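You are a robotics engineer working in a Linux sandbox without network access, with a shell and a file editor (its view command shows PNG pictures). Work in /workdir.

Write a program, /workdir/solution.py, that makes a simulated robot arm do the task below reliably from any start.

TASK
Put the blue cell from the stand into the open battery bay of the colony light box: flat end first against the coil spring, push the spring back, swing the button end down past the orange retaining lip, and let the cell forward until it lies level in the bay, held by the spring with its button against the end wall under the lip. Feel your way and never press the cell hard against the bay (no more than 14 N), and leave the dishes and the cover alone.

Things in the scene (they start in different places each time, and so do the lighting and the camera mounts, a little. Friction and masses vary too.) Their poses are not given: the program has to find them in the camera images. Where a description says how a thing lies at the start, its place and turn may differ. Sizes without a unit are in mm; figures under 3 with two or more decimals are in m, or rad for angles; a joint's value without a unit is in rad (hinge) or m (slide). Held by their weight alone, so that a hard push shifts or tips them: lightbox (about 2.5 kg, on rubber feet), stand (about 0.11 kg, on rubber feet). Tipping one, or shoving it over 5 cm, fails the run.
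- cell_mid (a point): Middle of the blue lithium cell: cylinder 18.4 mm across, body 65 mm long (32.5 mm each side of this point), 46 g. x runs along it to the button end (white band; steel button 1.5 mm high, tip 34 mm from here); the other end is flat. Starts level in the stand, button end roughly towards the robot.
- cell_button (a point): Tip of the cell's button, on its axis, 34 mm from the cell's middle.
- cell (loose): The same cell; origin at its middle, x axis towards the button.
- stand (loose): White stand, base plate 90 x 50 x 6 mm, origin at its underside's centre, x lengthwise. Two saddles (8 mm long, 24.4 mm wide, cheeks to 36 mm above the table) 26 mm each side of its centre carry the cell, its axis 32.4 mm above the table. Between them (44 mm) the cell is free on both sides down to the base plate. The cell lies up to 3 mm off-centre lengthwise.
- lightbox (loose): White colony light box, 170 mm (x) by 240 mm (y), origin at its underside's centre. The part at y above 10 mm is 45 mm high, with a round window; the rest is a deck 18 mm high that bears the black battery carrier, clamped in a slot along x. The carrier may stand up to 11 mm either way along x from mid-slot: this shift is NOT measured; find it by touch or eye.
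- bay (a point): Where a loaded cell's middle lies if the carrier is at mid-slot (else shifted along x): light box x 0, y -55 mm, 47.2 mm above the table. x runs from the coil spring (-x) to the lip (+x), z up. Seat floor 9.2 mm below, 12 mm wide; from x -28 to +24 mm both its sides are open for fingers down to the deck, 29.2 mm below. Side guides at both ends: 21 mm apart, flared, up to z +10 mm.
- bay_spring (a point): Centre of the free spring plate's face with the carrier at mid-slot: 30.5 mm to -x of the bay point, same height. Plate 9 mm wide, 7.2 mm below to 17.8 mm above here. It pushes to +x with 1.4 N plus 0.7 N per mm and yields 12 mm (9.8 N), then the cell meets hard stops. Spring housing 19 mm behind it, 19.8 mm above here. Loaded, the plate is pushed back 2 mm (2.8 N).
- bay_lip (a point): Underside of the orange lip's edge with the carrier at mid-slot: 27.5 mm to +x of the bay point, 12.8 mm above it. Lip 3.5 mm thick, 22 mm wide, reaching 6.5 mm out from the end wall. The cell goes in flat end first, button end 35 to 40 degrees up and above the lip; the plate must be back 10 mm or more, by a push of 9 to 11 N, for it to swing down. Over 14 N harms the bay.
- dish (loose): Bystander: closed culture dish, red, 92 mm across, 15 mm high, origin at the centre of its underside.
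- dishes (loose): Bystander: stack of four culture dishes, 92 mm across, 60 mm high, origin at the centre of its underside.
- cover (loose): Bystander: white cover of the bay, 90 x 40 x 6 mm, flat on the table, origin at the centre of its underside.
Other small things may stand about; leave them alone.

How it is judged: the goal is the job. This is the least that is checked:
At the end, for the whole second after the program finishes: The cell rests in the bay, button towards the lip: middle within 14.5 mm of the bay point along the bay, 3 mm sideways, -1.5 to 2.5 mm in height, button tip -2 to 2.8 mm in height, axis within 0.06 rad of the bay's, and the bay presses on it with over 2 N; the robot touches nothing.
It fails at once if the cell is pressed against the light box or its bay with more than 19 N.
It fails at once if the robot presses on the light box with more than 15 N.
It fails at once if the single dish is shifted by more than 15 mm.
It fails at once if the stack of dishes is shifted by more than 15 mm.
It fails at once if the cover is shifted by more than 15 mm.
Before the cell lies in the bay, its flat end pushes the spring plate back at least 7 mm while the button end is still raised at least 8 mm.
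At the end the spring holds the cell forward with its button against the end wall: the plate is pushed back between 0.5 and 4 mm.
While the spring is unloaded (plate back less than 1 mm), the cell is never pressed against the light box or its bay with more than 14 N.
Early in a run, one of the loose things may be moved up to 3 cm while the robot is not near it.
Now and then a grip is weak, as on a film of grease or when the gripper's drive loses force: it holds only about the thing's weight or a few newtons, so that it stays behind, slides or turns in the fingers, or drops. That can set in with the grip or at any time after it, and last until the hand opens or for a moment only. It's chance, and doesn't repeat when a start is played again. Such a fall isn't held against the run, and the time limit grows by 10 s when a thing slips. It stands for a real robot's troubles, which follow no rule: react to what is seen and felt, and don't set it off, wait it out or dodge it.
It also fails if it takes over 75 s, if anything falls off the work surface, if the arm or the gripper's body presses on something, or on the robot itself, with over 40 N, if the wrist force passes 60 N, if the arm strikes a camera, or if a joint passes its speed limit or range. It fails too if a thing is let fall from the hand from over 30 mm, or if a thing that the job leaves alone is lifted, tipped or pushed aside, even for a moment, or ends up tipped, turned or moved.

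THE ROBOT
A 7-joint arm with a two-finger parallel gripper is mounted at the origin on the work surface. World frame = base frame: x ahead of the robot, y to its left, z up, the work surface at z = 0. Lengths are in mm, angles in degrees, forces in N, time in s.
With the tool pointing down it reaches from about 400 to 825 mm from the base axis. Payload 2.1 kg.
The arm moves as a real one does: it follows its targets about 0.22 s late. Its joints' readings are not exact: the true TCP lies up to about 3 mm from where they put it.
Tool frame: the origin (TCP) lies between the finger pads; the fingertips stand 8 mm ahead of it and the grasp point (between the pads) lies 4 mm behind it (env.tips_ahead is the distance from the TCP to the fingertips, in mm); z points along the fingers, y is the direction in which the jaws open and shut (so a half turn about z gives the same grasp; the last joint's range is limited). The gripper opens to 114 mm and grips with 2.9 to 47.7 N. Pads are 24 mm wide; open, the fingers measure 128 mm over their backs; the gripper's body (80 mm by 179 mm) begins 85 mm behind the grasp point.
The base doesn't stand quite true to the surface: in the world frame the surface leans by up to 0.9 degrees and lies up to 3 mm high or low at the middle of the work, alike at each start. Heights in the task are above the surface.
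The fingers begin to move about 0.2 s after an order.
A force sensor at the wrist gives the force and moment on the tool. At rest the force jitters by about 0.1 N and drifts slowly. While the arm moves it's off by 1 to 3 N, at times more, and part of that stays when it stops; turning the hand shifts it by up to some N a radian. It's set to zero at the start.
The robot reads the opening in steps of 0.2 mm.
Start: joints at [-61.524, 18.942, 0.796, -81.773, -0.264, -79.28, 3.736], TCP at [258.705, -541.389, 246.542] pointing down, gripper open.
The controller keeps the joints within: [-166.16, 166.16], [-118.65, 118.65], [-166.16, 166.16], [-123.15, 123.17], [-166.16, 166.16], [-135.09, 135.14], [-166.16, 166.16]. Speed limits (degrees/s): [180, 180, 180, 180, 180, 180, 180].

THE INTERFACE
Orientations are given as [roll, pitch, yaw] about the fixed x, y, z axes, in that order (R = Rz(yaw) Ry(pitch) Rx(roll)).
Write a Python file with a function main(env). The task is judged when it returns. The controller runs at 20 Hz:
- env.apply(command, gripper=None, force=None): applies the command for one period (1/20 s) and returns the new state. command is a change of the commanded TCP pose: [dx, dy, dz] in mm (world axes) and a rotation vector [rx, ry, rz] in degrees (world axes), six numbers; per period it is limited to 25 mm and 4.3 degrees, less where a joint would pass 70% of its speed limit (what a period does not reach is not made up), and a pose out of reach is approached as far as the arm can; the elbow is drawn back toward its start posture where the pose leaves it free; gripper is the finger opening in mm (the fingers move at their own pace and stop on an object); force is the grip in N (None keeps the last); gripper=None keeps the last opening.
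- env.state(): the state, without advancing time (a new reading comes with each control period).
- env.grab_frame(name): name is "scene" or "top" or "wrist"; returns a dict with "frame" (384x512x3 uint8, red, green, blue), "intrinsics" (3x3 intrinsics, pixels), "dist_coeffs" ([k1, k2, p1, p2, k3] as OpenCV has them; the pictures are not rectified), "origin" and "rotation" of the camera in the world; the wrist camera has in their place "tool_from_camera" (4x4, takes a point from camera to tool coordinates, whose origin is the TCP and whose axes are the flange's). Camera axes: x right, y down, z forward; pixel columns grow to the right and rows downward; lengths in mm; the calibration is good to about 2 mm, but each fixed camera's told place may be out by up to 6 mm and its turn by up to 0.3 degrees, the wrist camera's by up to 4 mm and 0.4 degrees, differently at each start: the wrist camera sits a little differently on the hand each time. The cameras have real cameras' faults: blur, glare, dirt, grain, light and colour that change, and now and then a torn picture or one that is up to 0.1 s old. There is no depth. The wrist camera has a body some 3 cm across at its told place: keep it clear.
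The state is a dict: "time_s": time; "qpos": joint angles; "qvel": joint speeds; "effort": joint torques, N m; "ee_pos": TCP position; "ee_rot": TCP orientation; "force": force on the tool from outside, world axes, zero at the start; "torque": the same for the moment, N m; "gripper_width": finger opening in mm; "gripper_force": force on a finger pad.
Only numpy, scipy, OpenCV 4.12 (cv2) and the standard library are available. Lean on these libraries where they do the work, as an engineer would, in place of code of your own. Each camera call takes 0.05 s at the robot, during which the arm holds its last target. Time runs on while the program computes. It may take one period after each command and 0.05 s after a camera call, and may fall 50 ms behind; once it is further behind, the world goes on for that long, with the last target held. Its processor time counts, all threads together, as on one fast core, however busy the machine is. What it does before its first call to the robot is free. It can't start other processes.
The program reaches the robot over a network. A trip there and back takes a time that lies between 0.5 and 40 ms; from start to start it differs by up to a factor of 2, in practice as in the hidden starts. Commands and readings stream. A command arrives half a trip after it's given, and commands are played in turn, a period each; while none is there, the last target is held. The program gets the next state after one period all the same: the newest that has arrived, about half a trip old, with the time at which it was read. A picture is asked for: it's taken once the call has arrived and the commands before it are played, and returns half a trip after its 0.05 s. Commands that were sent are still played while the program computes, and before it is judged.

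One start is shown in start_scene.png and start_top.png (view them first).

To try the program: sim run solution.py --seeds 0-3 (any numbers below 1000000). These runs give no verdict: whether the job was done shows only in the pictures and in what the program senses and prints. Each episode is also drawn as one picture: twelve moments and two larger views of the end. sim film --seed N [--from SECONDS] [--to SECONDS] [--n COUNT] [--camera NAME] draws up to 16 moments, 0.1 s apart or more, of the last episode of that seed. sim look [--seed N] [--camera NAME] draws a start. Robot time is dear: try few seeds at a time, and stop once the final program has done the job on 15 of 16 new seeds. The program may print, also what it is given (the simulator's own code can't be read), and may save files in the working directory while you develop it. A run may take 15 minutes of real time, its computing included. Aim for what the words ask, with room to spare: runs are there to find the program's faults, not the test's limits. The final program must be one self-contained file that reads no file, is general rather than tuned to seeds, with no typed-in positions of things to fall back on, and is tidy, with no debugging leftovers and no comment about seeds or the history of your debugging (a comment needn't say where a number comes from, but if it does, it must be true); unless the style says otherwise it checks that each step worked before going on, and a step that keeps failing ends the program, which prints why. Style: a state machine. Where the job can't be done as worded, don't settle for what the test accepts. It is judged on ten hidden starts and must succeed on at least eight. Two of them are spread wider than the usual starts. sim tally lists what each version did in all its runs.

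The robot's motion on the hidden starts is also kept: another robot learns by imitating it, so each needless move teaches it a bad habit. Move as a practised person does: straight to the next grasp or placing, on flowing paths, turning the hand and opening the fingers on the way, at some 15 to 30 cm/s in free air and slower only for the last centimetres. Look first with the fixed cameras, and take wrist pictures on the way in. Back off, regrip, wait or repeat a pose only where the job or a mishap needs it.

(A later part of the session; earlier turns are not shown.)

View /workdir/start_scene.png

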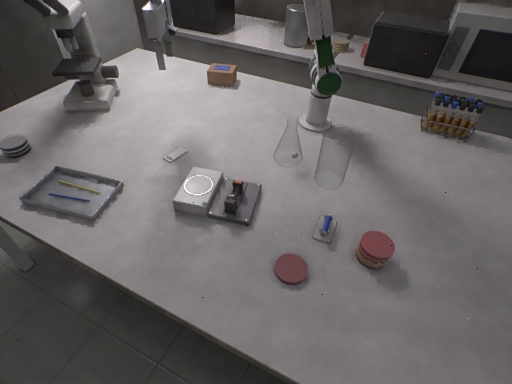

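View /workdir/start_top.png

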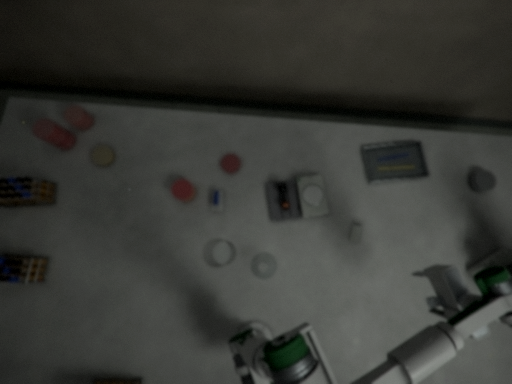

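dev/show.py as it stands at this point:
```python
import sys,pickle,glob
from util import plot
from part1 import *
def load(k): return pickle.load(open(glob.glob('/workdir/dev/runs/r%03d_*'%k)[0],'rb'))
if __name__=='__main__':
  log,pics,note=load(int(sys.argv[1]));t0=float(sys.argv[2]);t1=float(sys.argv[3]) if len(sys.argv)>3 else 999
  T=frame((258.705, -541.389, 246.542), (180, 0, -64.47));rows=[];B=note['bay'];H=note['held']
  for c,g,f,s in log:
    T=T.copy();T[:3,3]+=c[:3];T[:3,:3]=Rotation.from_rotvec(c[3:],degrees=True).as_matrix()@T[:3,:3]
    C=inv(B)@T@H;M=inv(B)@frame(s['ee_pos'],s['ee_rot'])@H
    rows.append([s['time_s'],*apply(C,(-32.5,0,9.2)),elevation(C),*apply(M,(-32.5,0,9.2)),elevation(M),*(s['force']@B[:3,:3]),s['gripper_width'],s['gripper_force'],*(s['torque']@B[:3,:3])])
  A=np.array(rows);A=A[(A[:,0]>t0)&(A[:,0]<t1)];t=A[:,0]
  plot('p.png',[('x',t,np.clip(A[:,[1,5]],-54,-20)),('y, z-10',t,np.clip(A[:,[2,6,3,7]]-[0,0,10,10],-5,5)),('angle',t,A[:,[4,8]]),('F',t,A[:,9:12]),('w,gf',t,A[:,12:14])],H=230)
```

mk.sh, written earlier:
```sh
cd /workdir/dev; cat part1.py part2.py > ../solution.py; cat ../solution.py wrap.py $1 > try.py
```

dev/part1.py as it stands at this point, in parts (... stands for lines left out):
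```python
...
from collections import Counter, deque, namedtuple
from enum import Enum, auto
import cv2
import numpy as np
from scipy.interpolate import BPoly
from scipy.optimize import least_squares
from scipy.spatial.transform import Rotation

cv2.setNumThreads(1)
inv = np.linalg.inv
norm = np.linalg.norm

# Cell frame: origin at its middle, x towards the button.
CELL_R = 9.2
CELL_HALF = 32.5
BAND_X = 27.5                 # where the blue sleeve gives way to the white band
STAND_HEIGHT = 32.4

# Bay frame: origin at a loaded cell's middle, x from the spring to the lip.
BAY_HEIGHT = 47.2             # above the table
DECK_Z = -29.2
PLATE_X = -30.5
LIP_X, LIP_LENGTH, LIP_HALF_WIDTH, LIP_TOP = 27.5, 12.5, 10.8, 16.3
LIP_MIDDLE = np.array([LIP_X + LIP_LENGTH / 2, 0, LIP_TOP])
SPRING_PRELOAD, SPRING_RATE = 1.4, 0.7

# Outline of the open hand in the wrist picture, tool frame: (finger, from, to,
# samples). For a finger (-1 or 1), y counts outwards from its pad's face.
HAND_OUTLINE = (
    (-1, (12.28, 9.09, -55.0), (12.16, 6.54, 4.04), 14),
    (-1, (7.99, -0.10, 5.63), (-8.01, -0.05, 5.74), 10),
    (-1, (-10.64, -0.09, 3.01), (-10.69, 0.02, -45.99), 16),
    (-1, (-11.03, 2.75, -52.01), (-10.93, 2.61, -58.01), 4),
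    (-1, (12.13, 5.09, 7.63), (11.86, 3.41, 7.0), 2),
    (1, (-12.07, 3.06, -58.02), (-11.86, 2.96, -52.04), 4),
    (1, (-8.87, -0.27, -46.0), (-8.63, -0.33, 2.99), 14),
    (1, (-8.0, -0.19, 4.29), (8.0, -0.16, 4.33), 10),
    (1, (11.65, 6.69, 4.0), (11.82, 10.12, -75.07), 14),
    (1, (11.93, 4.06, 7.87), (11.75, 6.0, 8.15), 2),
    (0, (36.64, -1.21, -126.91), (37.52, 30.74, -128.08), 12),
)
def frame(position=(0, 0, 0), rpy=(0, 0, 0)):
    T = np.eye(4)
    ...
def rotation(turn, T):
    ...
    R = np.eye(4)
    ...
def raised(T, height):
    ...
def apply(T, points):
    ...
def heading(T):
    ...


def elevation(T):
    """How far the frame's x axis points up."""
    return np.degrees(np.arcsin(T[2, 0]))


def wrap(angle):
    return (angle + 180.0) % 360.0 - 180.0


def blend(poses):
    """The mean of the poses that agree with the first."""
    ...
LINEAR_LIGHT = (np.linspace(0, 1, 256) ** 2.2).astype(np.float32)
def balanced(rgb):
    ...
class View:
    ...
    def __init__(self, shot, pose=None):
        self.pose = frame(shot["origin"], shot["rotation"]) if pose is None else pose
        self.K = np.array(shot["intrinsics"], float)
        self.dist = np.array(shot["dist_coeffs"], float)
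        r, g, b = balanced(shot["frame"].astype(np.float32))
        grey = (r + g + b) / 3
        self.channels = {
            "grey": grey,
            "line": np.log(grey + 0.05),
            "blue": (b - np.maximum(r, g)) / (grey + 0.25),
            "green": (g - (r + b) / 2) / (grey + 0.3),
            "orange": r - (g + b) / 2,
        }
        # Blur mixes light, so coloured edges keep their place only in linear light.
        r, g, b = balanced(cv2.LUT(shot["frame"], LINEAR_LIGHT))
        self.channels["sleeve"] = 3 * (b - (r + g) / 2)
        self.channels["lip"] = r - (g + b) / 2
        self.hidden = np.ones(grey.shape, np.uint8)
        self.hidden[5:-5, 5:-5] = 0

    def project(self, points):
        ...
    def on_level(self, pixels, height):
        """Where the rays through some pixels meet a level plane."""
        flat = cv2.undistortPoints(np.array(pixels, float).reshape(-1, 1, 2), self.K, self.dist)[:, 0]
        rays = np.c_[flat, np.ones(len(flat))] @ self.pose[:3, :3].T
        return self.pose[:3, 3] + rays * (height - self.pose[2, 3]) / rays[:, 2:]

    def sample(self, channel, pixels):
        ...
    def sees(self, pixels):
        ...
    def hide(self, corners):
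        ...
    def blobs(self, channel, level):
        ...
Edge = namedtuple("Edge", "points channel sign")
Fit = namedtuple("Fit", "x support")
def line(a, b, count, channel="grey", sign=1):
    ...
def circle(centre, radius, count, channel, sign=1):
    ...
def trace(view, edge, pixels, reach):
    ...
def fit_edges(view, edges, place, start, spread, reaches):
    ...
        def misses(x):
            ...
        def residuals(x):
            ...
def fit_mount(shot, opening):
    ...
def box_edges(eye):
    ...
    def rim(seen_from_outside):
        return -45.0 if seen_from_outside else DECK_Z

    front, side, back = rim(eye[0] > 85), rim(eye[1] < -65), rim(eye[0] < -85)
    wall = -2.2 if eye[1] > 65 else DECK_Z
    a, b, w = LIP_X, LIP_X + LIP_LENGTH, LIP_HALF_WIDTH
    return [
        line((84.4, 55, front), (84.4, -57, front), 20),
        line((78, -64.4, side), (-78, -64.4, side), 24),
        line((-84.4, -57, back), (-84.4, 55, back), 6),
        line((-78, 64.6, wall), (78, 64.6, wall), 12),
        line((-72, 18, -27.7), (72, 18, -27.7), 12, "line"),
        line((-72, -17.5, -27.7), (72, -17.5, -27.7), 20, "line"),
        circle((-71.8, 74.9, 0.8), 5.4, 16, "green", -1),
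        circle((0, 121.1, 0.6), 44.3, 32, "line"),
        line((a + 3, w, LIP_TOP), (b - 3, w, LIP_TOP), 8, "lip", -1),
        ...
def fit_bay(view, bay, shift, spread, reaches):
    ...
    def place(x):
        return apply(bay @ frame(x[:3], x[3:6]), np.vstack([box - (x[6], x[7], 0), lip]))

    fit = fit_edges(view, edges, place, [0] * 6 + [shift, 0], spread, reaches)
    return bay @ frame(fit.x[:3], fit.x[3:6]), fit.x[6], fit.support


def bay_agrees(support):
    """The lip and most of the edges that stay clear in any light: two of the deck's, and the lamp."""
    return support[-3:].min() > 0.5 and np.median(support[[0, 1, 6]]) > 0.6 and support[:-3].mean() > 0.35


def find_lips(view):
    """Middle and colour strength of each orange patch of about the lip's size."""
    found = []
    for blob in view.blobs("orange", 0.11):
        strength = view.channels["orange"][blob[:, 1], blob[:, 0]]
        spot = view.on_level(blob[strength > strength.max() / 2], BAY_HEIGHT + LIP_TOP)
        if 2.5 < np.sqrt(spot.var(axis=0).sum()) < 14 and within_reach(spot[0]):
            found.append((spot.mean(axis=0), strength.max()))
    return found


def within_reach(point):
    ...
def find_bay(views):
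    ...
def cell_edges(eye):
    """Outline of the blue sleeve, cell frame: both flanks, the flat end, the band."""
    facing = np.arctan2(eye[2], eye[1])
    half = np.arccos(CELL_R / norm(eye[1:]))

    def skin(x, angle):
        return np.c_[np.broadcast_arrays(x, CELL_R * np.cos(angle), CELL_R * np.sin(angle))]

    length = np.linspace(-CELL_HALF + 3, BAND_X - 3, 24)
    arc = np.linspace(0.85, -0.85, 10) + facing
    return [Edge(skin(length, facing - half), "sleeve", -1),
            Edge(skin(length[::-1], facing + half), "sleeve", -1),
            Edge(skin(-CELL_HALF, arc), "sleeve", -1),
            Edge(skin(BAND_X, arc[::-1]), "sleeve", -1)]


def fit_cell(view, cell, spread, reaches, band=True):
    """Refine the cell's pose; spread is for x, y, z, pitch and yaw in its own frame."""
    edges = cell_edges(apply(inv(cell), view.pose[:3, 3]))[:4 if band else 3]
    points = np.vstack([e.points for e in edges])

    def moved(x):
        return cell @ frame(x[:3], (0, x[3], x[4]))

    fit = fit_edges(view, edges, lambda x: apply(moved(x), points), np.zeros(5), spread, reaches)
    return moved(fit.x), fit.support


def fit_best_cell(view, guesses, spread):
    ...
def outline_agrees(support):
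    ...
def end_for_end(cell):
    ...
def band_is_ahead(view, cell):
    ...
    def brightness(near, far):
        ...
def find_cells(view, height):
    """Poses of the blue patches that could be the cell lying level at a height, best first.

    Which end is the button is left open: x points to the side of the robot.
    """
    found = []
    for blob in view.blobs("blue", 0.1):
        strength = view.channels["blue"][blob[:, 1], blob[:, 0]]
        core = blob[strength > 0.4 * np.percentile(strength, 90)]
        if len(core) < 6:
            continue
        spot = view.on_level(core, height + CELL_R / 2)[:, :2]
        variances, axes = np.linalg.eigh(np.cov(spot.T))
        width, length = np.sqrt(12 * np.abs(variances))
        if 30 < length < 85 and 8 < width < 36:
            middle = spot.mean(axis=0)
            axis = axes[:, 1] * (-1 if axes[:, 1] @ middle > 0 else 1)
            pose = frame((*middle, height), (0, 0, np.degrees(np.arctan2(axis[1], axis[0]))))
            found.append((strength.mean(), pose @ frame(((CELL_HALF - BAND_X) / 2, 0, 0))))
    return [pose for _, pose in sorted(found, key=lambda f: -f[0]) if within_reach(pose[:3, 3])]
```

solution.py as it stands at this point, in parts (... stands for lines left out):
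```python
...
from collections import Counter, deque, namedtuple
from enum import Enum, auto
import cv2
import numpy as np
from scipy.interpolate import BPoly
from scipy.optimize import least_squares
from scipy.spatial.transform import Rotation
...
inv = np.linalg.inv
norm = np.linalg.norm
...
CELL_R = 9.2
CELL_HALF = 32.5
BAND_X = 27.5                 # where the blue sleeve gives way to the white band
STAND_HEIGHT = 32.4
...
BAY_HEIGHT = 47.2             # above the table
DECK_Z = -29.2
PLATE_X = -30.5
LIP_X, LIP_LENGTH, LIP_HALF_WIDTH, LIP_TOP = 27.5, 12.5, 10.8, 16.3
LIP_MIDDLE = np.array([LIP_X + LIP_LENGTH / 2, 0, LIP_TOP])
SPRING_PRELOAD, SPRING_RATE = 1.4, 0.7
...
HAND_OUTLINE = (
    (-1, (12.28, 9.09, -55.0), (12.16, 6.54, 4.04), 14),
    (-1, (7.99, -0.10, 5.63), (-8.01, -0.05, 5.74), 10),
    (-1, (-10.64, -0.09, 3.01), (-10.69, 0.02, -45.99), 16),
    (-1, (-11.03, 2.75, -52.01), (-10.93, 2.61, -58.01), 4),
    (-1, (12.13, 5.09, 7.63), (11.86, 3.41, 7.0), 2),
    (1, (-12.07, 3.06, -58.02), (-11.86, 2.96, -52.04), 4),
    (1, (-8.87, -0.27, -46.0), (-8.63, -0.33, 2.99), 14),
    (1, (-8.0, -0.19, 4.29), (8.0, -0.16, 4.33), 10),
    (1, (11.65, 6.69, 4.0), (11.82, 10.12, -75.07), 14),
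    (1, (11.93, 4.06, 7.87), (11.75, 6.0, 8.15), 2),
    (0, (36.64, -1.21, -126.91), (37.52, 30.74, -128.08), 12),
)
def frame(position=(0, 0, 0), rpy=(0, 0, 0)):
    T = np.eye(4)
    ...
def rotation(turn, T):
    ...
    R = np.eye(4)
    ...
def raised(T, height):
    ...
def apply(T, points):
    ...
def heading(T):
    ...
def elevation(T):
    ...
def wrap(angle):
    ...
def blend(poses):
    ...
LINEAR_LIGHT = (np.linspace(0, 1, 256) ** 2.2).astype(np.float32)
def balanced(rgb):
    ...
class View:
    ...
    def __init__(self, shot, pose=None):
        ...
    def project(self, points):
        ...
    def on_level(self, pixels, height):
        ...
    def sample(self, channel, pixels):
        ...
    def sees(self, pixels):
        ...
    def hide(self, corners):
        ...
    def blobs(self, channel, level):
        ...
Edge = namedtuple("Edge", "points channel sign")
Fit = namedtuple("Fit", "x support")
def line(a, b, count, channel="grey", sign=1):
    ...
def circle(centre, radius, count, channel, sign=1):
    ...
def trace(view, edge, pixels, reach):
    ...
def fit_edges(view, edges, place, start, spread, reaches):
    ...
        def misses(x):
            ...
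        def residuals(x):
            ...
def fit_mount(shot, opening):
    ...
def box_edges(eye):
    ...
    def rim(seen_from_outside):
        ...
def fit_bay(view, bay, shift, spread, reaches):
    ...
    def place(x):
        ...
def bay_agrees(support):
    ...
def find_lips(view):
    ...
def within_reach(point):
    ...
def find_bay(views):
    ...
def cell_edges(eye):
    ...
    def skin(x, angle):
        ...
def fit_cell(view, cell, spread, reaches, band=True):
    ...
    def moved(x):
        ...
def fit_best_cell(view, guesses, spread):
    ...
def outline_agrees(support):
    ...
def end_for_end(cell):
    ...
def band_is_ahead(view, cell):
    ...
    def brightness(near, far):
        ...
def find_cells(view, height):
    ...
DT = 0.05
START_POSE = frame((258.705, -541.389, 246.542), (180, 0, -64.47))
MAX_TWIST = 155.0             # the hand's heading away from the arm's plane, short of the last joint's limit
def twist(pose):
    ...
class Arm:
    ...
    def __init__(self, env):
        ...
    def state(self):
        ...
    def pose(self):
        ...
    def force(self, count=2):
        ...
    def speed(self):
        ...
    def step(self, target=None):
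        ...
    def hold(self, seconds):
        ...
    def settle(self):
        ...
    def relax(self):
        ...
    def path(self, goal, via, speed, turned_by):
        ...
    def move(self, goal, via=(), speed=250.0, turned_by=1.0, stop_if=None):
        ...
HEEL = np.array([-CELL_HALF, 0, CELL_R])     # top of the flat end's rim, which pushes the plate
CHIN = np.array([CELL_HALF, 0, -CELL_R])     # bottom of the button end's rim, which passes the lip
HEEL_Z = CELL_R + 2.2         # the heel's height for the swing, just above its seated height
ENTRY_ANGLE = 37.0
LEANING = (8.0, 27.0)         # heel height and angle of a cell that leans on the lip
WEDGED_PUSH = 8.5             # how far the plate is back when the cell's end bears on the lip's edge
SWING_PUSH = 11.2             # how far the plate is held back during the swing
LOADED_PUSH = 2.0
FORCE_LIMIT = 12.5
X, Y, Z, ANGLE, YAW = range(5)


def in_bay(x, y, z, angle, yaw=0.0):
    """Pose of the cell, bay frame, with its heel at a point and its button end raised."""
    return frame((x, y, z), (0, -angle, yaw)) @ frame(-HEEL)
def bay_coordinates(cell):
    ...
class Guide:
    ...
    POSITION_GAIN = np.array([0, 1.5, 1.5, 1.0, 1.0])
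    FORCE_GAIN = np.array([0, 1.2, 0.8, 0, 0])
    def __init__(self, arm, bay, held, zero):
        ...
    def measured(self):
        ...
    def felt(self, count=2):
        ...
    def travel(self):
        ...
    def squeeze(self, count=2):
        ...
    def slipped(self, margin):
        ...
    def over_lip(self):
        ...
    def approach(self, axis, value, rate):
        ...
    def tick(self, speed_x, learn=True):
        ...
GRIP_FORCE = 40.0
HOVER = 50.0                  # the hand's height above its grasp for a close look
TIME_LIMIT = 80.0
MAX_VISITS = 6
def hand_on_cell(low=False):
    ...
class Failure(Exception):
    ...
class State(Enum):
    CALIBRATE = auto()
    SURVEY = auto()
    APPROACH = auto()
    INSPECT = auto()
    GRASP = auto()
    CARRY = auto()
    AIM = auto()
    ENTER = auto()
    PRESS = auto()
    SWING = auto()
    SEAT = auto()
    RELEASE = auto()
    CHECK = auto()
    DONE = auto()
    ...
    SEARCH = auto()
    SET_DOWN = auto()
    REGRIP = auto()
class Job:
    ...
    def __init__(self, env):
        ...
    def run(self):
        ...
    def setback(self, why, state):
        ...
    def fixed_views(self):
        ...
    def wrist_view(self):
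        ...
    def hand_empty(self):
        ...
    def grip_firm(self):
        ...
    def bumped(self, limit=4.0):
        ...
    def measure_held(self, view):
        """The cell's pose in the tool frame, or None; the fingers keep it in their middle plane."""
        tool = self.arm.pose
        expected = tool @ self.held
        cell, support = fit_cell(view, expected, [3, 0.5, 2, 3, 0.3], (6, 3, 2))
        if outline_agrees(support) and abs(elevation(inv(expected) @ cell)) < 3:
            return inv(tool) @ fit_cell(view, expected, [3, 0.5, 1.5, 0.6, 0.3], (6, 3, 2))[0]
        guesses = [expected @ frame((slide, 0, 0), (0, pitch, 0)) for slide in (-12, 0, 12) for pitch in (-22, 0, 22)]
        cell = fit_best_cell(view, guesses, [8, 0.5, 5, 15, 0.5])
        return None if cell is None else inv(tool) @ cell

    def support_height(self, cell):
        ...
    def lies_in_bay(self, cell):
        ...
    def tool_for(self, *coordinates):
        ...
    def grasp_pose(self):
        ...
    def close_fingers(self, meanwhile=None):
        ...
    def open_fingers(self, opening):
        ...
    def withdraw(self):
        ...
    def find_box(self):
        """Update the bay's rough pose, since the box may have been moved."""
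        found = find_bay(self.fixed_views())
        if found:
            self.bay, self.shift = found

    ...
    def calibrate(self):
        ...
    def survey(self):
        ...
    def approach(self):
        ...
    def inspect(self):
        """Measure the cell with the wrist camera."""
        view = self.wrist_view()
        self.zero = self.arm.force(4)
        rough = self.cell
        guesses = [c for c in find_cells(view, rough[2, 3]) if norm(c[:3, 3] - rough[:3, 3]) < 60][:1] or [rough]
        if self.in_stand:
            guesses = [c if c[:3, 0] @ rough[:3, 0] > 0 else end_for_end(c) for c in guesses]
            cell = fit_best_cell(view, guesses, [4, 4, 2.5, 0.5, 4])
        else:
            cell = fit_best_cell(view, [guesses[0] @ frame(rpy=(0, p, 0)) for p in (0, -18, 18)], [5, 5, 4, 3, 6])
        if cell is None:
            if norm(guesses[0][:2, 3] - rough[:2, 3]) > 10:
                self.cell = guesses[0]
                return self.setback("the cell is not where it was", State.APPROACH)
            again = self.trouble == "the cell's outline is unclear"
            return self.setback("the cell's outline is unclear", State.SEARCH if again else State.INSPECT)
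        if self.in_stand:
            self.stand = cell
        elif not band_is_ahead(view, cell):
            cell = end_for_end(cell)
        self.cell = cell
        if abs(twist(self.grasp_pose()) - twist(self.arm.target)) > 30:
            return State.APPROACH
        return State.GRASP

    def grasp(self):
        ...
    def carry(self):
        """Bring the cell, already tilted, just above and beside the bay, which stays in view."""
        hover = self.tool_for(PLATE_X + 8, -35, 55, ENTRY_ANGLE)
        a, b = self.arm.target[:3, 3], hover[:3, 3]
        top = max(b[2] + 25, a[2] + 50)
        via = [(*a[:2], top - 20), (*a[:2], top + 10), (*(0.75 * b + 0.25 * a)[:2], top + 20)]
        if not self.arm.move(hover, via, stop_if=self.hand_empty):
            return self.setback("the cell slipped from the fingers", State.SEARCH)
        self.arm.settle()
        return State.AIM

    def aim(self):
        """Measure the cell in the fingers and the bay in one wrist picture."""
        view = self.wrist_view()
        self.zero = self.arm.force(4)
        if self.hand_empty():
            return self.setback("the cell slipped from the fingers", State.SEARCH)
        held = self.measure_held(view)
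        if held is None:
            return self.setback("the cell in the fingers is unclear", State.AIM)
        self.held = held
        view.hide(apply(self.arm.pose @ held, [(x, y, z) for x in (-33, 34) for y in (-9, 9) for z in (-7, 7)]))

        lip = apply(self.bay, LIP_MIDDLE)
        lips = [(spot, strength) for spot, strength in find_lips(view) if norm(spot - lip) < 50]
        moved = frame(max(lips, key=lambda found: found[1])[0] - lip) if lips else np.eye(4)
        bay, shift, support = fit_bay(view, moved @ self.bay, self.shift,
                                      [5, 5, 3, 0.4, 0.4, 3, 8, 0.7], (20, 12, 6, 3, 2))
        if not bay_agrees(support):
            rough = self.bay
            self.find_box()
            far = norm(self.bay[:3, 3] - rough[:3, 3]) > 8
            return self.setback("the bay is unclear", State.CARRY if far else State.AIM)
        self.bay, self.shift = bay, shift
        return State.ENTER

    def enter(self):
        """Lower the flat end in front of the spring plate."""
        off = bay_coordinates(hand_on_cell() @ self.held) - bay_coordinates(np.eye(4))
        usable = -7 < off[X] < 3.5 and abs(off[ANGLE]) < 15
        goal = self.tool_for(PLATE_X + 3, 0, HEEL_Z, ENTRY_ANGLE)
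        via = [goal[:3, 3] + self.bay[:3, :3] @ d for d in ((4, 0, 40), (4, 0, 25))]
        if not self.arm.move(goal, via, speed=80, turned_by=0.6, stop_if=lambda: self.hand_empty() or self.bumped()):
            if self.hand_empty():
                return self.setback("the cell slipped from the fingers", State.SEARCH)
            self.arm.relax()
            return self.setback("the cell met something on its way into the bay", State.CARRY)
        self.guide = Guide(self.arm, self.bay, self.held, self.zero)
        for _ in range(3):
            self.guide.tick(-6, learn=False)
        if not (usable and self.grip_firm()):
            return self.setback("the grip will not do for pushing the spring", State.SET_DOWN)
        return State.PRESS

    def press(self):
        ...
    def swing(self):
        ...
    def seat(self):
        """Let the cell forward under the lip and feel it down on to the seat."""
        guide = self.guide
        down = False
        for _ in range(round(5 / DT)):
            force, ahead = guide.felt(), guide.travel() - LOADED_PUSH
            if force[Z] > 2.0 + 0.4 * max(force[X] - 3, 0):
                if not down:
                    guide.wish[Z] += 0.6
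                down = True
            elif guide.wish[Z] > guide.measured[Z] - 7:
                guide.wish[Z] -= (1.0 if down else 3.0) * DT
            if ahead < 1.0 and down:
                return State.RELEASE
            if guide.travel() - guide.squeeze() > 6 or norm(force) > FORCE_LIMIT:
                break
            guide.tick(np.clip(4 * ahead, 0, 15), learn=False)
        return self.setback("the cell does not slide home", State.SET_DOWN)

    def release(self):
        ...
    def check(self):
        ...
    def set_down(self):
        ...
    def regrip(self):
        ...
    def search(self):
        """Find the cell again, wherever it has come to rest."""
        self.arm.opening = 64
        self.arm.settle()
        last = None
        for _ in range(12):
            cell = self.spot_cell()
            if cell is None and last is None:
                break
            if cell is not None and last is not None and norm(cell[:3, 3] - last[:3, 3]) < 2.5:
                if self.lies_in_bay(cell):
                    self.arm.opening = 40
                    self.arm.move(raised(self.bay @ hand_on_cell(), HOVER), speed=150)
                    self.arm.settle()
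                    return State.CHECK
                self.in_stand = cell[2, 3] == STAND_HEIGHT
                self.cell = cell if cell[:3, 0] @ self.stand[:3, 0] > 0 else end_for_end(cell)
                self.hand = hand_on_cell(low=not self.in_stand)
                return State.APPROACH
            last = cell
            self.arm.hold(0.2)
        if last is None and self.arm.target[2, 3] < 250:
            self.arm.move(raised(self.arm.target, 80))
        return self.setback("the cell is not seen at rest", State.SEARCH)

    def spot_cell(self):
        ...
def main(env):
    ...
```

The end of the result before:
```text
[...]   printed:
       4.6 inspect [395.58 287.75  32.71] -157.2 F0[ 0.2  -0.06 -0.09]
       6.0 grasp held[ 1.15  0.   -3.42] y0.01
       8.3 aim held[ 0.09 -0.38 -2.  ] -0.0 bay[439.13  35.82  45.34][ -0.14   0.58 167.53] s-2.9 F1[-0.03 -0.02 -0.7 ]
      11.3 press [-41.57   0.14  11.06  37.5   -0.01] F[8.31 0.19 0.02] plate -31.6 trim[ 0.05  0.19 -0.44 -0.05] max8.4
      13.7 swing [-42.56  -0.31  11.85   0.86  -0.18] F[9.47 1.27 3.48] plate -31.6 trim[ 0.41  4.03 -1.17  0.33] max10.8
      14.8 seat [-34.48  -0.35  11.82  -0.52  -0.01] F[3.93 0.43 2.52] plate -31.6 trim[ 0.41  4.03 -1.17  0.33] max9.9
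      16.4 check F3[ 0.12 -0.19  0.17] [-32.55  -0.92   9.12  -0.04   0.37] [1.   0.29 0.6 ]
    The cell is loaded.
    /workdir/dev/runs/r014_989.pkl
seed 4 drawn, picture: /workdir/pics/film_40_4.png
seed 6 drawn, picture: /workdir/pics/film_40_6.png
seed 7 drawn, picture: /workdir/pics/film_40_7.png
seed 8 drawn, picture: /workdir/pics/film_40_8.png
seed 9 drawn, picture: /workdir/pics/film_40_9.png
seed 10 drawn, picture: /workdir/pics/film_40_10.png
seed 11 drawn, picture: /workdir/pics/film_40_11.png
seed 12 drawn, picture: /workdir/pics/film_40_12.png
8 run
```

```bash
cd /workdir/dev; cat > ov.py <<'E'
from show import *
import sys
sys.path.insert(0,'..')
import solution as S
np.set_printoptions(suppress=True,precision=2,linewidth=190)
class FakeEnv:
    def __init__(s,f,st): s.f=f;s.st=st
    def state(s): return s.st
    def grab_frame(s,n): return s.f
def job(k,name,i=0):
    log,pics,note=load(k);st=note['states'];idx=[j for j,s in enumerate(st) if s[0]==name]
    if len(idx)<=i: return None
    j=idx[i];f,s=[(f,s) for n,f,s in pics if n=='wrist' and s['time_s']>st[j][1]+1e-6][0]
    J=S.Job(FakeEnv(f,s));J.mount=S.fit_mount(pics[0][1],113.56);p=st[j-1];J.bay,J.held,J.shift,J.cell=p[2:6];J.stand=J.cell;J.find_box=lambda:None
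    return J,f,note
rec=[];_fe=S.fit_edges
def fe(view,edges,place,*a):
    r=_fe(view,edges,place,*a);rec.append((view,edges,place(r.x),r));return r
S.fit_edges=fe
def picture(f,which,crop,z):
    im=cv2.resize((255*np.clip(f['frame']/np.percentile(f['frame'],95),0,1)**.7).astype(np.uint8),None,fx=z,fy=z,interpolation=cv2.INTER_CUBIC)
    v,E,P,r=rec[which];print(r.x,r.support)
    for e,uv in zip(E,np.split(v.project(P),np.cumsum([len(e.points) for e in E])[:-1])):
        h,n,ok=S.trace(v,e,uv,4)
        for p in uv: cv2.circle(im,tuple(((p+.5)*z).astype(int)),1,(255,0,0),-1)
        for p in h[ok]: cv2.circle(im,tuple(((p+.5)*z).astype(int)),1,(0,255,0),-1)
    a,b,c,d=[x*z for x in crop];return im[a:b,c:d,::-1]
if __name__=='__main__':
    A=[];B=[]
    for k in (7,13):
        J,f,_=job(k,'aim');J.aim();A.append(picture(f,-1,(0,300,110,510),2))
    for k,n in ((12,'inspect'),(9,'check'),(10,'check'),(8,'check')):
        J,f,_=job(k,n);getattr(J,n)();B.append(picture(f,-1,(160,310,175,275),4))
    cv2.imwrite('p.png',np.vstack([np.hstack(A),np.hstack(B)]))
E
python3 ov.py
```

View /workdir/dev/p.png

```text
8.8 s: the bay is unclear; next AIM
[-1.88 -0.85  3.93 -0.38  0.34  0.62  4.96  2.  ] [0.38 0.95 0.   0.   0.08 0.   1.   0.29 1.   1.   1.  ]
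8.5 s: the bay is unclear; next AIM
[ 2.83  0.93 -3.19  0.24  0.61 -0.82 -6.82  0.38] [0.86 0.   0.   0.08 0.08 0.45 0.94 0.   1.   1.   1.  ]
4.3 s: the cell's outline is unclear; next INSPECT
[ 0.63 -1.31 -2.23  0.01  5.61] [0.33 0.42 0.9  1.  ]
16.4 s: the cell is not seen in the bay; next CHECK
[ 4.06 -0.08 -0.08 -0.05 -2.66] [0.46 0.38 0.9 ]
15.9 s: the cell is not seen in the bay; next CHECK
[ 3.18  0.12 -0.01  0.01  0.27] [0.   0.96 0.6 ]
17.6 s: the cell is not seen in the bay; next CHECK
[ 3.6   0.42 -0.06  0.    1.09] [0.04 0.83 0.6 ]
```

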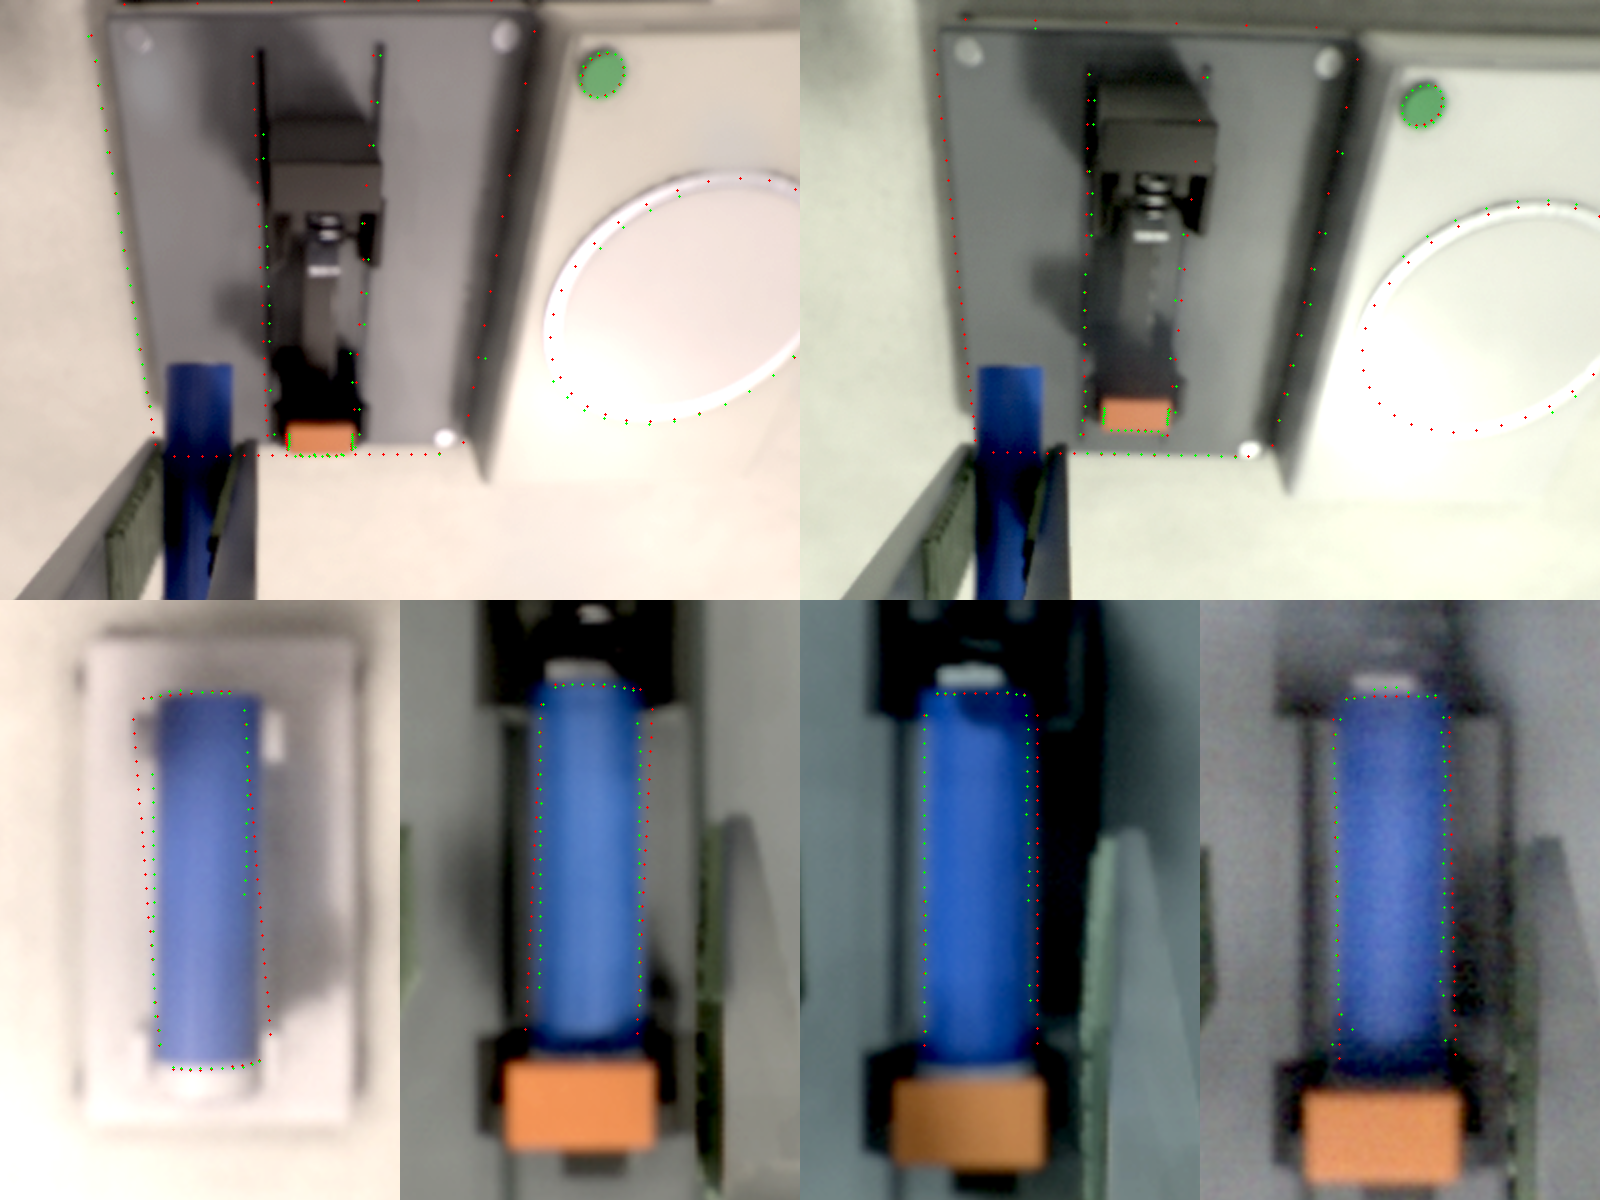

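```bash
cd /workdir/dev; python3 - <<'E'
s=open('part1.py').read()
s=s.replace('''            "orange": r - (g + b) / 2,
''','''            "orange": r - (g + b) / 2,
            "flank": 2 * (b - (r + g) / 2),
''')
s=s.replace('''facing - half), "sleeve"''','''facing - half), "flank"''').replace('''facing + half), "sleeve"''','''facing + half), "flank"''')
s=s.replace('''    points = np.vstack([e.points for e in edges])

    def moved(x):
        return cell @ frame(x[:3], (0, x[3], x[4]))

    fit = fit_edges(view, edges, lambda x: apply(moved(x), points), np.zeros(5), spread, reaches)
''','''    flanks, ends = (np.vstack([e.points for e in part]) for part in (edges[:2], edges[2:]))

    def moved(x):
        return cell @ frame(x[:3], (0, x[3], x[4]))

    def place(x):             # shade and glare make the sleeve look slimmer by the share x[5]
        return apply(moved(x), np.vstack([flanks * (1, x[5], x[5]), ends]))

    fit = fit_edges(view, edges, place, [0, 0, 0, 0, 0, 0.9], [*spread, 0.1], reaches)
''').replace("look slimmer by the share x[5]","look slimmer: x[5] scales its width")
s=s.replace('''        circle((-71.8, 74.9, 0.8), 5.4, 16, "green", -1),
        circle((0, 121.1, 0.6), 44.3, 32, "line"),
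''','''        circle(LAMP, 5.4, 24, "green", -1),
''')
s=s.replace("SPRING_PRELOAD,","LAMP = np.array([-71.8, 74.9, 0.8])     # the box's green pilot lamp, carrier at mid-slot\nSPRING_PRELOAD,",1)
a=s.index('def bay_agrees');b=s.index('def find_lips')
s=s[:a]+'''def measure_bay(view, bay, shift):
    """The bay's pose and the carrier's shift from a close view and a rough pose, or None.

    Lip and lamp stand out in any light and give the first guess, so that the
    search for the deck's edges is short and does not stray to shadows.
    """
    expected = apply(bay, LIP_MIDDLE)
    lips = [found for found in find_lips(view) if norm(found[0] - expected) < 50]
    if not lips:
        return None
    lip = max(lips, key=lambda found: found[1])[0]
    yaw, reaches = heading(bay), (16, 8, 4, 2)
    for blob in sorted(view.blobs("green", 0.2), key=len, reverse=True):
        if not 100 < len(blob) < 900:
            continue
        across = view.on_level([blob.mean(axis=0)], lip[2] - LIP_TOP + LAMP[2])[0, :2] - lip[:2]
        along = np.sqrt(max(across @ across - LAMP[1] ** 2, 0))
        turn = wrap(np.degrees(np.arctan2(across[1], across[0]) - np.arctan2(LAMP[1], -along)) - yaw)
        if abs(along + LAMP[0] - LIP_MIDDLE[0]) < 16 and abs(turn) < 25:
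            yaw, shift, reaches = yaw + turn, along + LAMP[0] - LIP_MIDDLE[0], (5, 3, 2, 2)
            break
    guess = frame(lip, (0, 0, yaw)) @ frame(-LIP_MIDDLE)
    bay, shift, support = fit_bay(view, guess, shift, [3, 3, 1, 0.3, 0.3, 2, 4, 0.3], reaches)
    return (bay, shift) if support[-3:].min() > 0.5 and (support[:-3] > 0.55).sum() >= 2 else None


'''+s[b:]
s=s.replace('''    for blob in view.blobs("orange", 0.11):
        strength = view.channels["orange"][blob[:, 1], blob[:, 0]]
        spot = view.on_level(blob[strength > strength.max() / 2], BAY_HEIGHT + LIP_TOP)''','''    for blob in view.blobs("orange", 0.11):
        strength = view.channels["orange"][blob[:, 1], blob[:, 0]]
        spot = view.on_level(blob[strength > strength.max() / 2], BAY_HEIGHT + LIP_TOP)''')
open('part1.py','w').write(s)
s=open('part2.py').read()
a=s.index('        lip = apply(self.bay, LIP_MIDDLE)');b=s.index('            rough = self.bay\n')
s=s[:a].rstrip()+'''
        found = measure_bay(view, self.bay, self.shift)
        if found is None:
'''+s[b:]
s=s.replace("        self.bay, self.shift = bay, shift\n","        self.bay, self.shift = found\n")
open('part2.py','w').write(s)
E
sh mk.sh; cat > ev.py <<'E'
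from ov import *
import io,contextlib
ks=range(int(sys.argv[1]),int(sys.argv[2])+1)
for k in ks:
    log,pics,note=load(k);st=note['states'];print('run',k)
    for name in ('inspect','aim','check'):
        r=job(k,name)
        if not r: continue
        J,f,_=r;rec.clear()
        out=getattr(J,name)();x=rec[-1][3]
        if name=='inspect': print('   cell',J.cell[:3,3],round(heading(J.cell),1),x.x[5].round(2),x.support,out.name)
        if name=='aim': print('   held',J.held[:3,3],rec[0][3].x[[3,5]],rec[0][3].support,'bay',J.bay[:3,3],Rotation.from_matrix(J.bay[:3,:3]).as_euler('xyz',degrees=True),x.x[6:],x.support.round(1),out.name)
        if name=='check': print('   chk',x.x,x.support,out.name)
E
python3 ev.py 3 14
```

```text
run 3
   cell [537.42 168.89  32.89] -166.4 0.87 [1. 1. 1. 1.] GRASP
   held [ 1.79 -0.58 -2.79] [1.98 0.91] [1.   0.89 1.   1.  ] bay [ 564.64 -157.6    43.97] [  -0.01    0.5  -176.38] [-8.11  0.04] [1.  1.  0.8 1.  0.6 0.8 1.  1.  1.  1. ] ENTER
   chk [ 2.68 -0.47  0.01  0.01  0.23  0.99] [0.92 1.   0.5 ] DONE
run 4
   cell [557.17 252.57  32.32] 167.5 0.89 [1. 1. 1. 1.] APPROACH
   held [ 1.43 -0.35 -3.09] [0.73 0.93] [1. 1. 1. 1.] bay [575.75 -21.84  44.72] [ -0.08   0.57 163.72] [3.3  0.02] [1.  1.  0.  0.8 0.6 1.  1.  1.  1.  1. ] ENTER
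   chk [ 2.86 -0.11  0.01 -0.03 -0.33  0.97] [0.96 1.   1.  ] DONE
run 5
   cell [478.94 177.85  32.4 ] 153.4 0.86 [1.   0.92 1.   1.  ] APPROACH
   held [ 1.99 -0.39 -2.7 ] [2.16 0.94] [1. 1. 1. 1.] bay [545.71 -61.87  43.55] [ -0.11   0.44 171.82] [-9.23  0.17] [1.  1.  0.  0.8 0.4 0.8 1.  1.  1.  1. ] ENTER
   chk [ 2.07  0.13  0.01  0.   -0.12  0.99] [0.96 1.   1.  ] DONE
run 6
   cell [412.73 235.96  30.88] -158.6 0.87 [1. 1. 1. 1.] GRASP
   held [ 1.15 -0.12 -1.72] [-3.21  0.87] [1.  1.  0.5 1. ] bay [531.78 -94.48  44.55] [ -0.12   0.27 163.57] [2.84 0.46] [0.8 1.  0.  0.5 0.5 0.6 0.9 1.  1.  1. ] ENTER
   chk [ 3.67  0.2  -0.   -0.04  0.41  0.93] [1.  1.  0.7] DONE
run 7
   cell [469.62 218.92  31.74] 157.3 0.9 [1. 1. 1. 1.] APPROACH
   held [ 1.66 -0.09 -4.16] [-0.53  0.93] [1. 1. 1. 1.] bay [497.73 -10.19  47.57] [  -0.05   -0.26 -167.98] [6.48 0.08] [0.4 0.  0.  0.  0.8 0.9 0.7 1.  1.  1. ] ENTER
run 8
   cell [492.6  238.63  30.71] -169.7 0.9 [1. 1. 1. 1.] GRASP
   held [ 2.85 -0.22 -4.63] [-0.15  0.91] [1. 1. 1. 1.] bay [534.22 -88.98  46.28] [  0.05  -0.25 175.37] [9.95 0.03] [0.1 1.  0.  0.  0.6 0.4 0.7 1.  1.  1. ] ENTER
   chk [ 3.53 -0.18  0.    0.05  0.03  0.94] [0.92 1.   0.7 ] DONE
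run 9
   cell [412.73 235.96  30.88] -158.6 0.87 [1. 1. 1. 1.] GRASP
   held [ 2.23 -0.02 -4.45] [-1.55  0.9 ] [1.  1.  0.5 1. ] bay [534.51 -94.35  47.81] [ -0.1    0.05 164.57] [-0.39  0.15] [0.2 0.6 0.  0.2 0.2 0.4 1.  1.  1.  1. ] ENTER
   chk [ 4.11 -0.01 -0.   -0.05  0.37  0.94] [1. 1. 1.] DONE
run 10
   cell [533.11 150.28  32.67] -162.9 0.88 [1. 1. 1. 1.] GRASP
   held [ 1.47 -0.42 -2.82] [1.34 0.92] [1. 1. 1. 1.] bay [541.97 -56.92  44.46] [ -0.05   0.51 169.38] [-3.81  0.29] [1.  1.  0.  0.9 0.5 0.9 1.  1.  1.  1. ] ENTER
   chk [ 3.17 -0.2   0.01 -0.01  0.31  0.98] [0.92 1.   0.6 ] DONE
run 11
   cell [495.7  136.93  30.46] 175.5 0.88 [1. 1. 1. 1.] GRASP
   held [ 2.46 -0.36 -4.59] [-0.15  0.91] [1.  1.  0.8 1. ] bay [ 629.63 -227.47   43.62] [  0.02   0.56 166.39] [0.94 0.1 ] [1.  0.7 0.  0.9 0.5 0.5 1.  1.  1.  1. ] ENTER
   chk [ 2.8  -0.41  0.01 -0.01 -0.31  0.96] [0.83 1.   0.8 ] DONE
run 12
   cell [435.56 205.59  30.82] 152.5 0.89 [0.88 1.   1.   1.  ] APPROACH
   held [ 1.01 -0.44 -2.83] [1.21 0.94] [1.   0.89 1.   1.  ] bay [ 465.12 -139.18   44.84] [   0.02    0.42 -168.53] [4.97 0.  ] [0.4 0.5 0.  0.8 0.5 1.  0.8 1.  1.  1. ] ENTER
   chk [ 3.06 -0.34  0.01 -0.   -0.19  0.98] [1. 1. 1.] DONE
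run 13
   cell [630.13  87.62  30.13] -154.6 0.91 [1. 1. 1. 1.] GRASP
8.5 s: the bay is unclear; next AIM
   held [ 2.57 -0.12 -4.53] [-0.08  0.94] [1. 1. 1. 1.] bay [ 596.98 -136.63   47.2 ] [ -0.     0.   162.69] [-7.92  0.08] [0.5 0.2 0.  0.3 0.1 0.6 1.  1.  1.  1. ] AIM
run 14
   cell [395.63 287.45  32.19] -157.6 0.92 [1. 1. 1. 1.] GRASP
   held [ 0.15  0.13 -2.37] [0.95 0.95] [1. 1. 1. 1.] bay [439.46  35.88  45.69] [ -0.2    0.58 167.56] [-3.26  0.42] [0.9 0.1 0.8 0.2 0.6 0.8 1.  1.  1.  1. ] ENTER
   chk [ 2.89 -0.26  0.01  0.02 -0.02  0.97] [1.   0.96 0.5 ] DONE
```

```bash
cd /workdir/dev; python3 - <<'E'
s=open('part1.py').read()
s=s.replace('''# Cell frame: origin''','''# The work surface in the base frame, as calibrated: z = SURFACE_SLOPE . (x, y) + SURFACE_Z.
SURFACE_SLOPE, SURFACE_Z = np.array([0.0, 0.005]), -2.4

# Cell frame: origin''')
s=s.replace('''        """Where the rays through some pixels meet a level plane."""''','''        """Where the rays through some pixels reach a height above the work surface."""''')
s=s.replace('''        return self.pose[:3, 3] + rays * (height - self.pose[2, 3]) / rays[:, 2:]''','''        eye = self.pose[:3, 3]
        climb = rays[:, 2] - rays[:, :2] @ SURFACE_SLOPE
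        return eye + rays * (height - altitude(eye)) / climb[:, None]''')
s=s.replace('''def wrap(angle)''','''def altitude(point):
    return point[2] - SURFACE_SLOPE @ point[:2] - SURFACE_Z


def wrap(angle)''')
s=s.replace("lip[2] - LIP_TOP + LAMP[2])","BAY_HEIGHT + LAMP[2])").replace("(5, 3, 2, 2)","(6, 4, 2, 2)")
s=s.replace('''        spot = view.on_level(core, height + CELL_R / 2)[:, :2]
        variances, axes = np.linalg.eigh(np.cov(spot.T))''','''        spot = view.on_level(core, height + CELL_R / 2) - (0, 0, CELL_R / 2)
        variances, axes = np.linalg.eigh(np.cov(spot[:, :2].T))''')
s=s.replace("axes[:, 1] @ middle > 0","axes[:, 1] @ middle[:2] > 0").replace("frame((*middle, height), (0, 0,","frame(middle, (0, 0,")
open('part1.py','w').write(s)
s=open('part2.py').read()
s=s.replace("find_cells(view, rough[2, 3]) if","find_cells(view, altitude(rough[:3, 3]))\n                   if").replace("guesses, [4, 4, 2.5, 0.5, 4])","guesses, [4, 4, 0.4, 0.3, 4])")
s=s.replace("self.in_stand = cell[2, 3] == STAND_HEIGHT","self.in_stand = self.support_height(cell) == STAND_HEIGHT")
s=s.replace('''        if outline_agrees(support) and abs(elevation(inv(expected) @ cell)) < 3:
            return inv(tool) @ fit_cell(view, expected, [3, 0.5, 1.5, 0.6, 0.3], (6, 3, 2))[0]''','''        change = inv(expected) @ cell
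        if outline_agrees(support) and norm(change[:3, 3]) < 3.5 and abs(elevation(change)) < 4:
            return inv(tool) @ fit_cell(view, expected, [2, 0.1, 0.3, 0.3, 0.1], (6, 3, 2))[0]''')
s=s.replace("self.tool_for(PLATE_X + 8, -35, 55,","self.tool_for(PLATE_X + 3, -35, 55,").replace("((4, 0, 40), (4, 0, 25))","((2, 0, 40), (2, 0, 25))")
a=s.index("        down = False\n");b=s.index("            if guide.travel() - guide.squeeze() > 6")
s=s[:a]+'''        for _ in range(round(5 / DT)):
            force, ahead = guide.felt(), guide.travel() - LOADED_PUSH
            if ahead < 1.0 and force[Z] > SEAT_FORCE:
                return State.RELEASE
            wanted = np.interp(ahead, (2, 6), (SEAT_FORCE + 1, 3))
            guide.wish[Z] -= DT * np.clip(1.0 * (wanted - force[Z]), -4, 4)
'''+s[b:]
s=s.replace("FORCE_LIMIT = 12.5","SEAT_FORCE = 4.0              # more than the plate's friction can account for\nFORCE_LIMIT = 12.5")
open('part2.py','w').write(s)
E
sh mk.sh; python3 ev.py 3 14 | grep -v -e chk -e cell
```

```text
run 3
   held [ 2.03 -0.04 -4.25] [1.98 0.91] [1.   0.89 1.   1.  ] bay [ 564.39 -157.66   43.69] [  -0.03    0.47 -176.41] [-7.9   0.04] [1.  1.  0.8 1.  0.6 0.8 1.  1.  1.  1. ] ENTER
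run 4
   held [ 1.67 -0.09 -4.31] [0.73 0.93] [1. 1. 1. 1.] bay [575.58 -21.82  44.54] [ -0.09   0.53 163.69] [3.45 0.04] [1.  1.  0.  0.8 0.6 1.  1.  1.  1.  1. ] ENTER
run 5
   held [ 1.82 -0.1  -4.43] [2.16 0.94] [1. 1. 1. 1.] bay [545.55 -61.87  43.35] [ -0.14   0.39 171.78] [-9.09  0.16] [1.  1.  0.  0.8 0.4 0.8 1.  1.  1.  1. ] ENTER
run 6
   held [ 1.96  0.05 -3.11] [-3.21  0.87] [1.  1.  0.5 1. ] bay [531.27 -94.37  43.87] [ -0.3    0.08 163.34] [3.39 0.54] [0.8 1.  0.  0.3 0.5 0.6 0.9 1.  1.  1. ] ENTER
run 7
   held [ 1.69 -0.03 -4.23] [-0.53  0.93] [1. 1. 1. 1.] bay [495.01 -10.93  44.54] [  -0.15    0.3  -168.11] [9.7 0.3] [0.6 0.  0.  0.  0.7 0.8 0.7 1.  1.  1. ] ENTER
run 8
   held [ 2.66 -0.09 -3.99] [-0.15  0.91] [1. 1. 1. 1.] bay [533.38 -89.    45.41] [ -0.12   0.13 175.24] [10.91  0.12] [0.3 1.  0.  0.  0.6 0.4 0.7 1.  1.  1. ] ENTER
run 9
   held [ 1.81 -0.04 -3.43] [-1.55  0.9 ] [1.  1.  0.5 1. ] bay [531.03 -94.12  43.61] [  0.01   0.23 163.81] [3.39 0.22] [0.6 0.2 0.  0.  0.2 0.6 1.  1.  1.  1. ] ENTER
run 10
   held [ 1.71 -0.11 -4.19] [1.34 0.92] [1. 1. 1. 1.] bay [541.81 -56.91  44.27] [ -0.06   0.48 169.37] [-3.67  0.3 ] [1.  1.  0.  1.  0.5 0.8 1.  1.  1.  1. ] ENTER
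run 11
   held [ 2.27 -0.04 -3.58] [-0.15  0.91] [1.  1.  0.8 1. ] bay [ 629.29 -227.44   43.25] [  0.01   0.54 166.37] [1.19 0.08] [1.  0.6 0.  0.8 0.5 0.6 1.  1.  1.  1. ] ENTER
run 12
   held [ 1.23 -0.12 -3.6 ] [1.21 0.94] [1.   0.89 1.   1.  ] bay [ 464.25 -139.55   43.82] [   0.03    0.55 -168.66] [5.96 0.06] [1.  0.5 0.  0.6 0.6 1.  0.8 1.  1.  1. ] ENTER
run 13
   held [ 2.35 -0.1  -3.81] [-0.08  0.94] [1. 1. 1. 1.] bay [ 604.62 -139.61   43.18] [  0.02   0.23 161.24] [-6.15  0.13] [0.9 0.  0.  0.  0.1 0.5 0.8 1.  1.  1. ] ENTER
run 14
   held [ 0.37  0.1  -3.46] [0.95 0.95] [1. 1. 1. 1.] bay [438.76  35.88  44.83] [ -0.16   0.39 167.48] [-2.67  0.38] [0.9 0.  0.8 0.2 0.6 0.6 1.  1.  1.  1. ] ENTER
```

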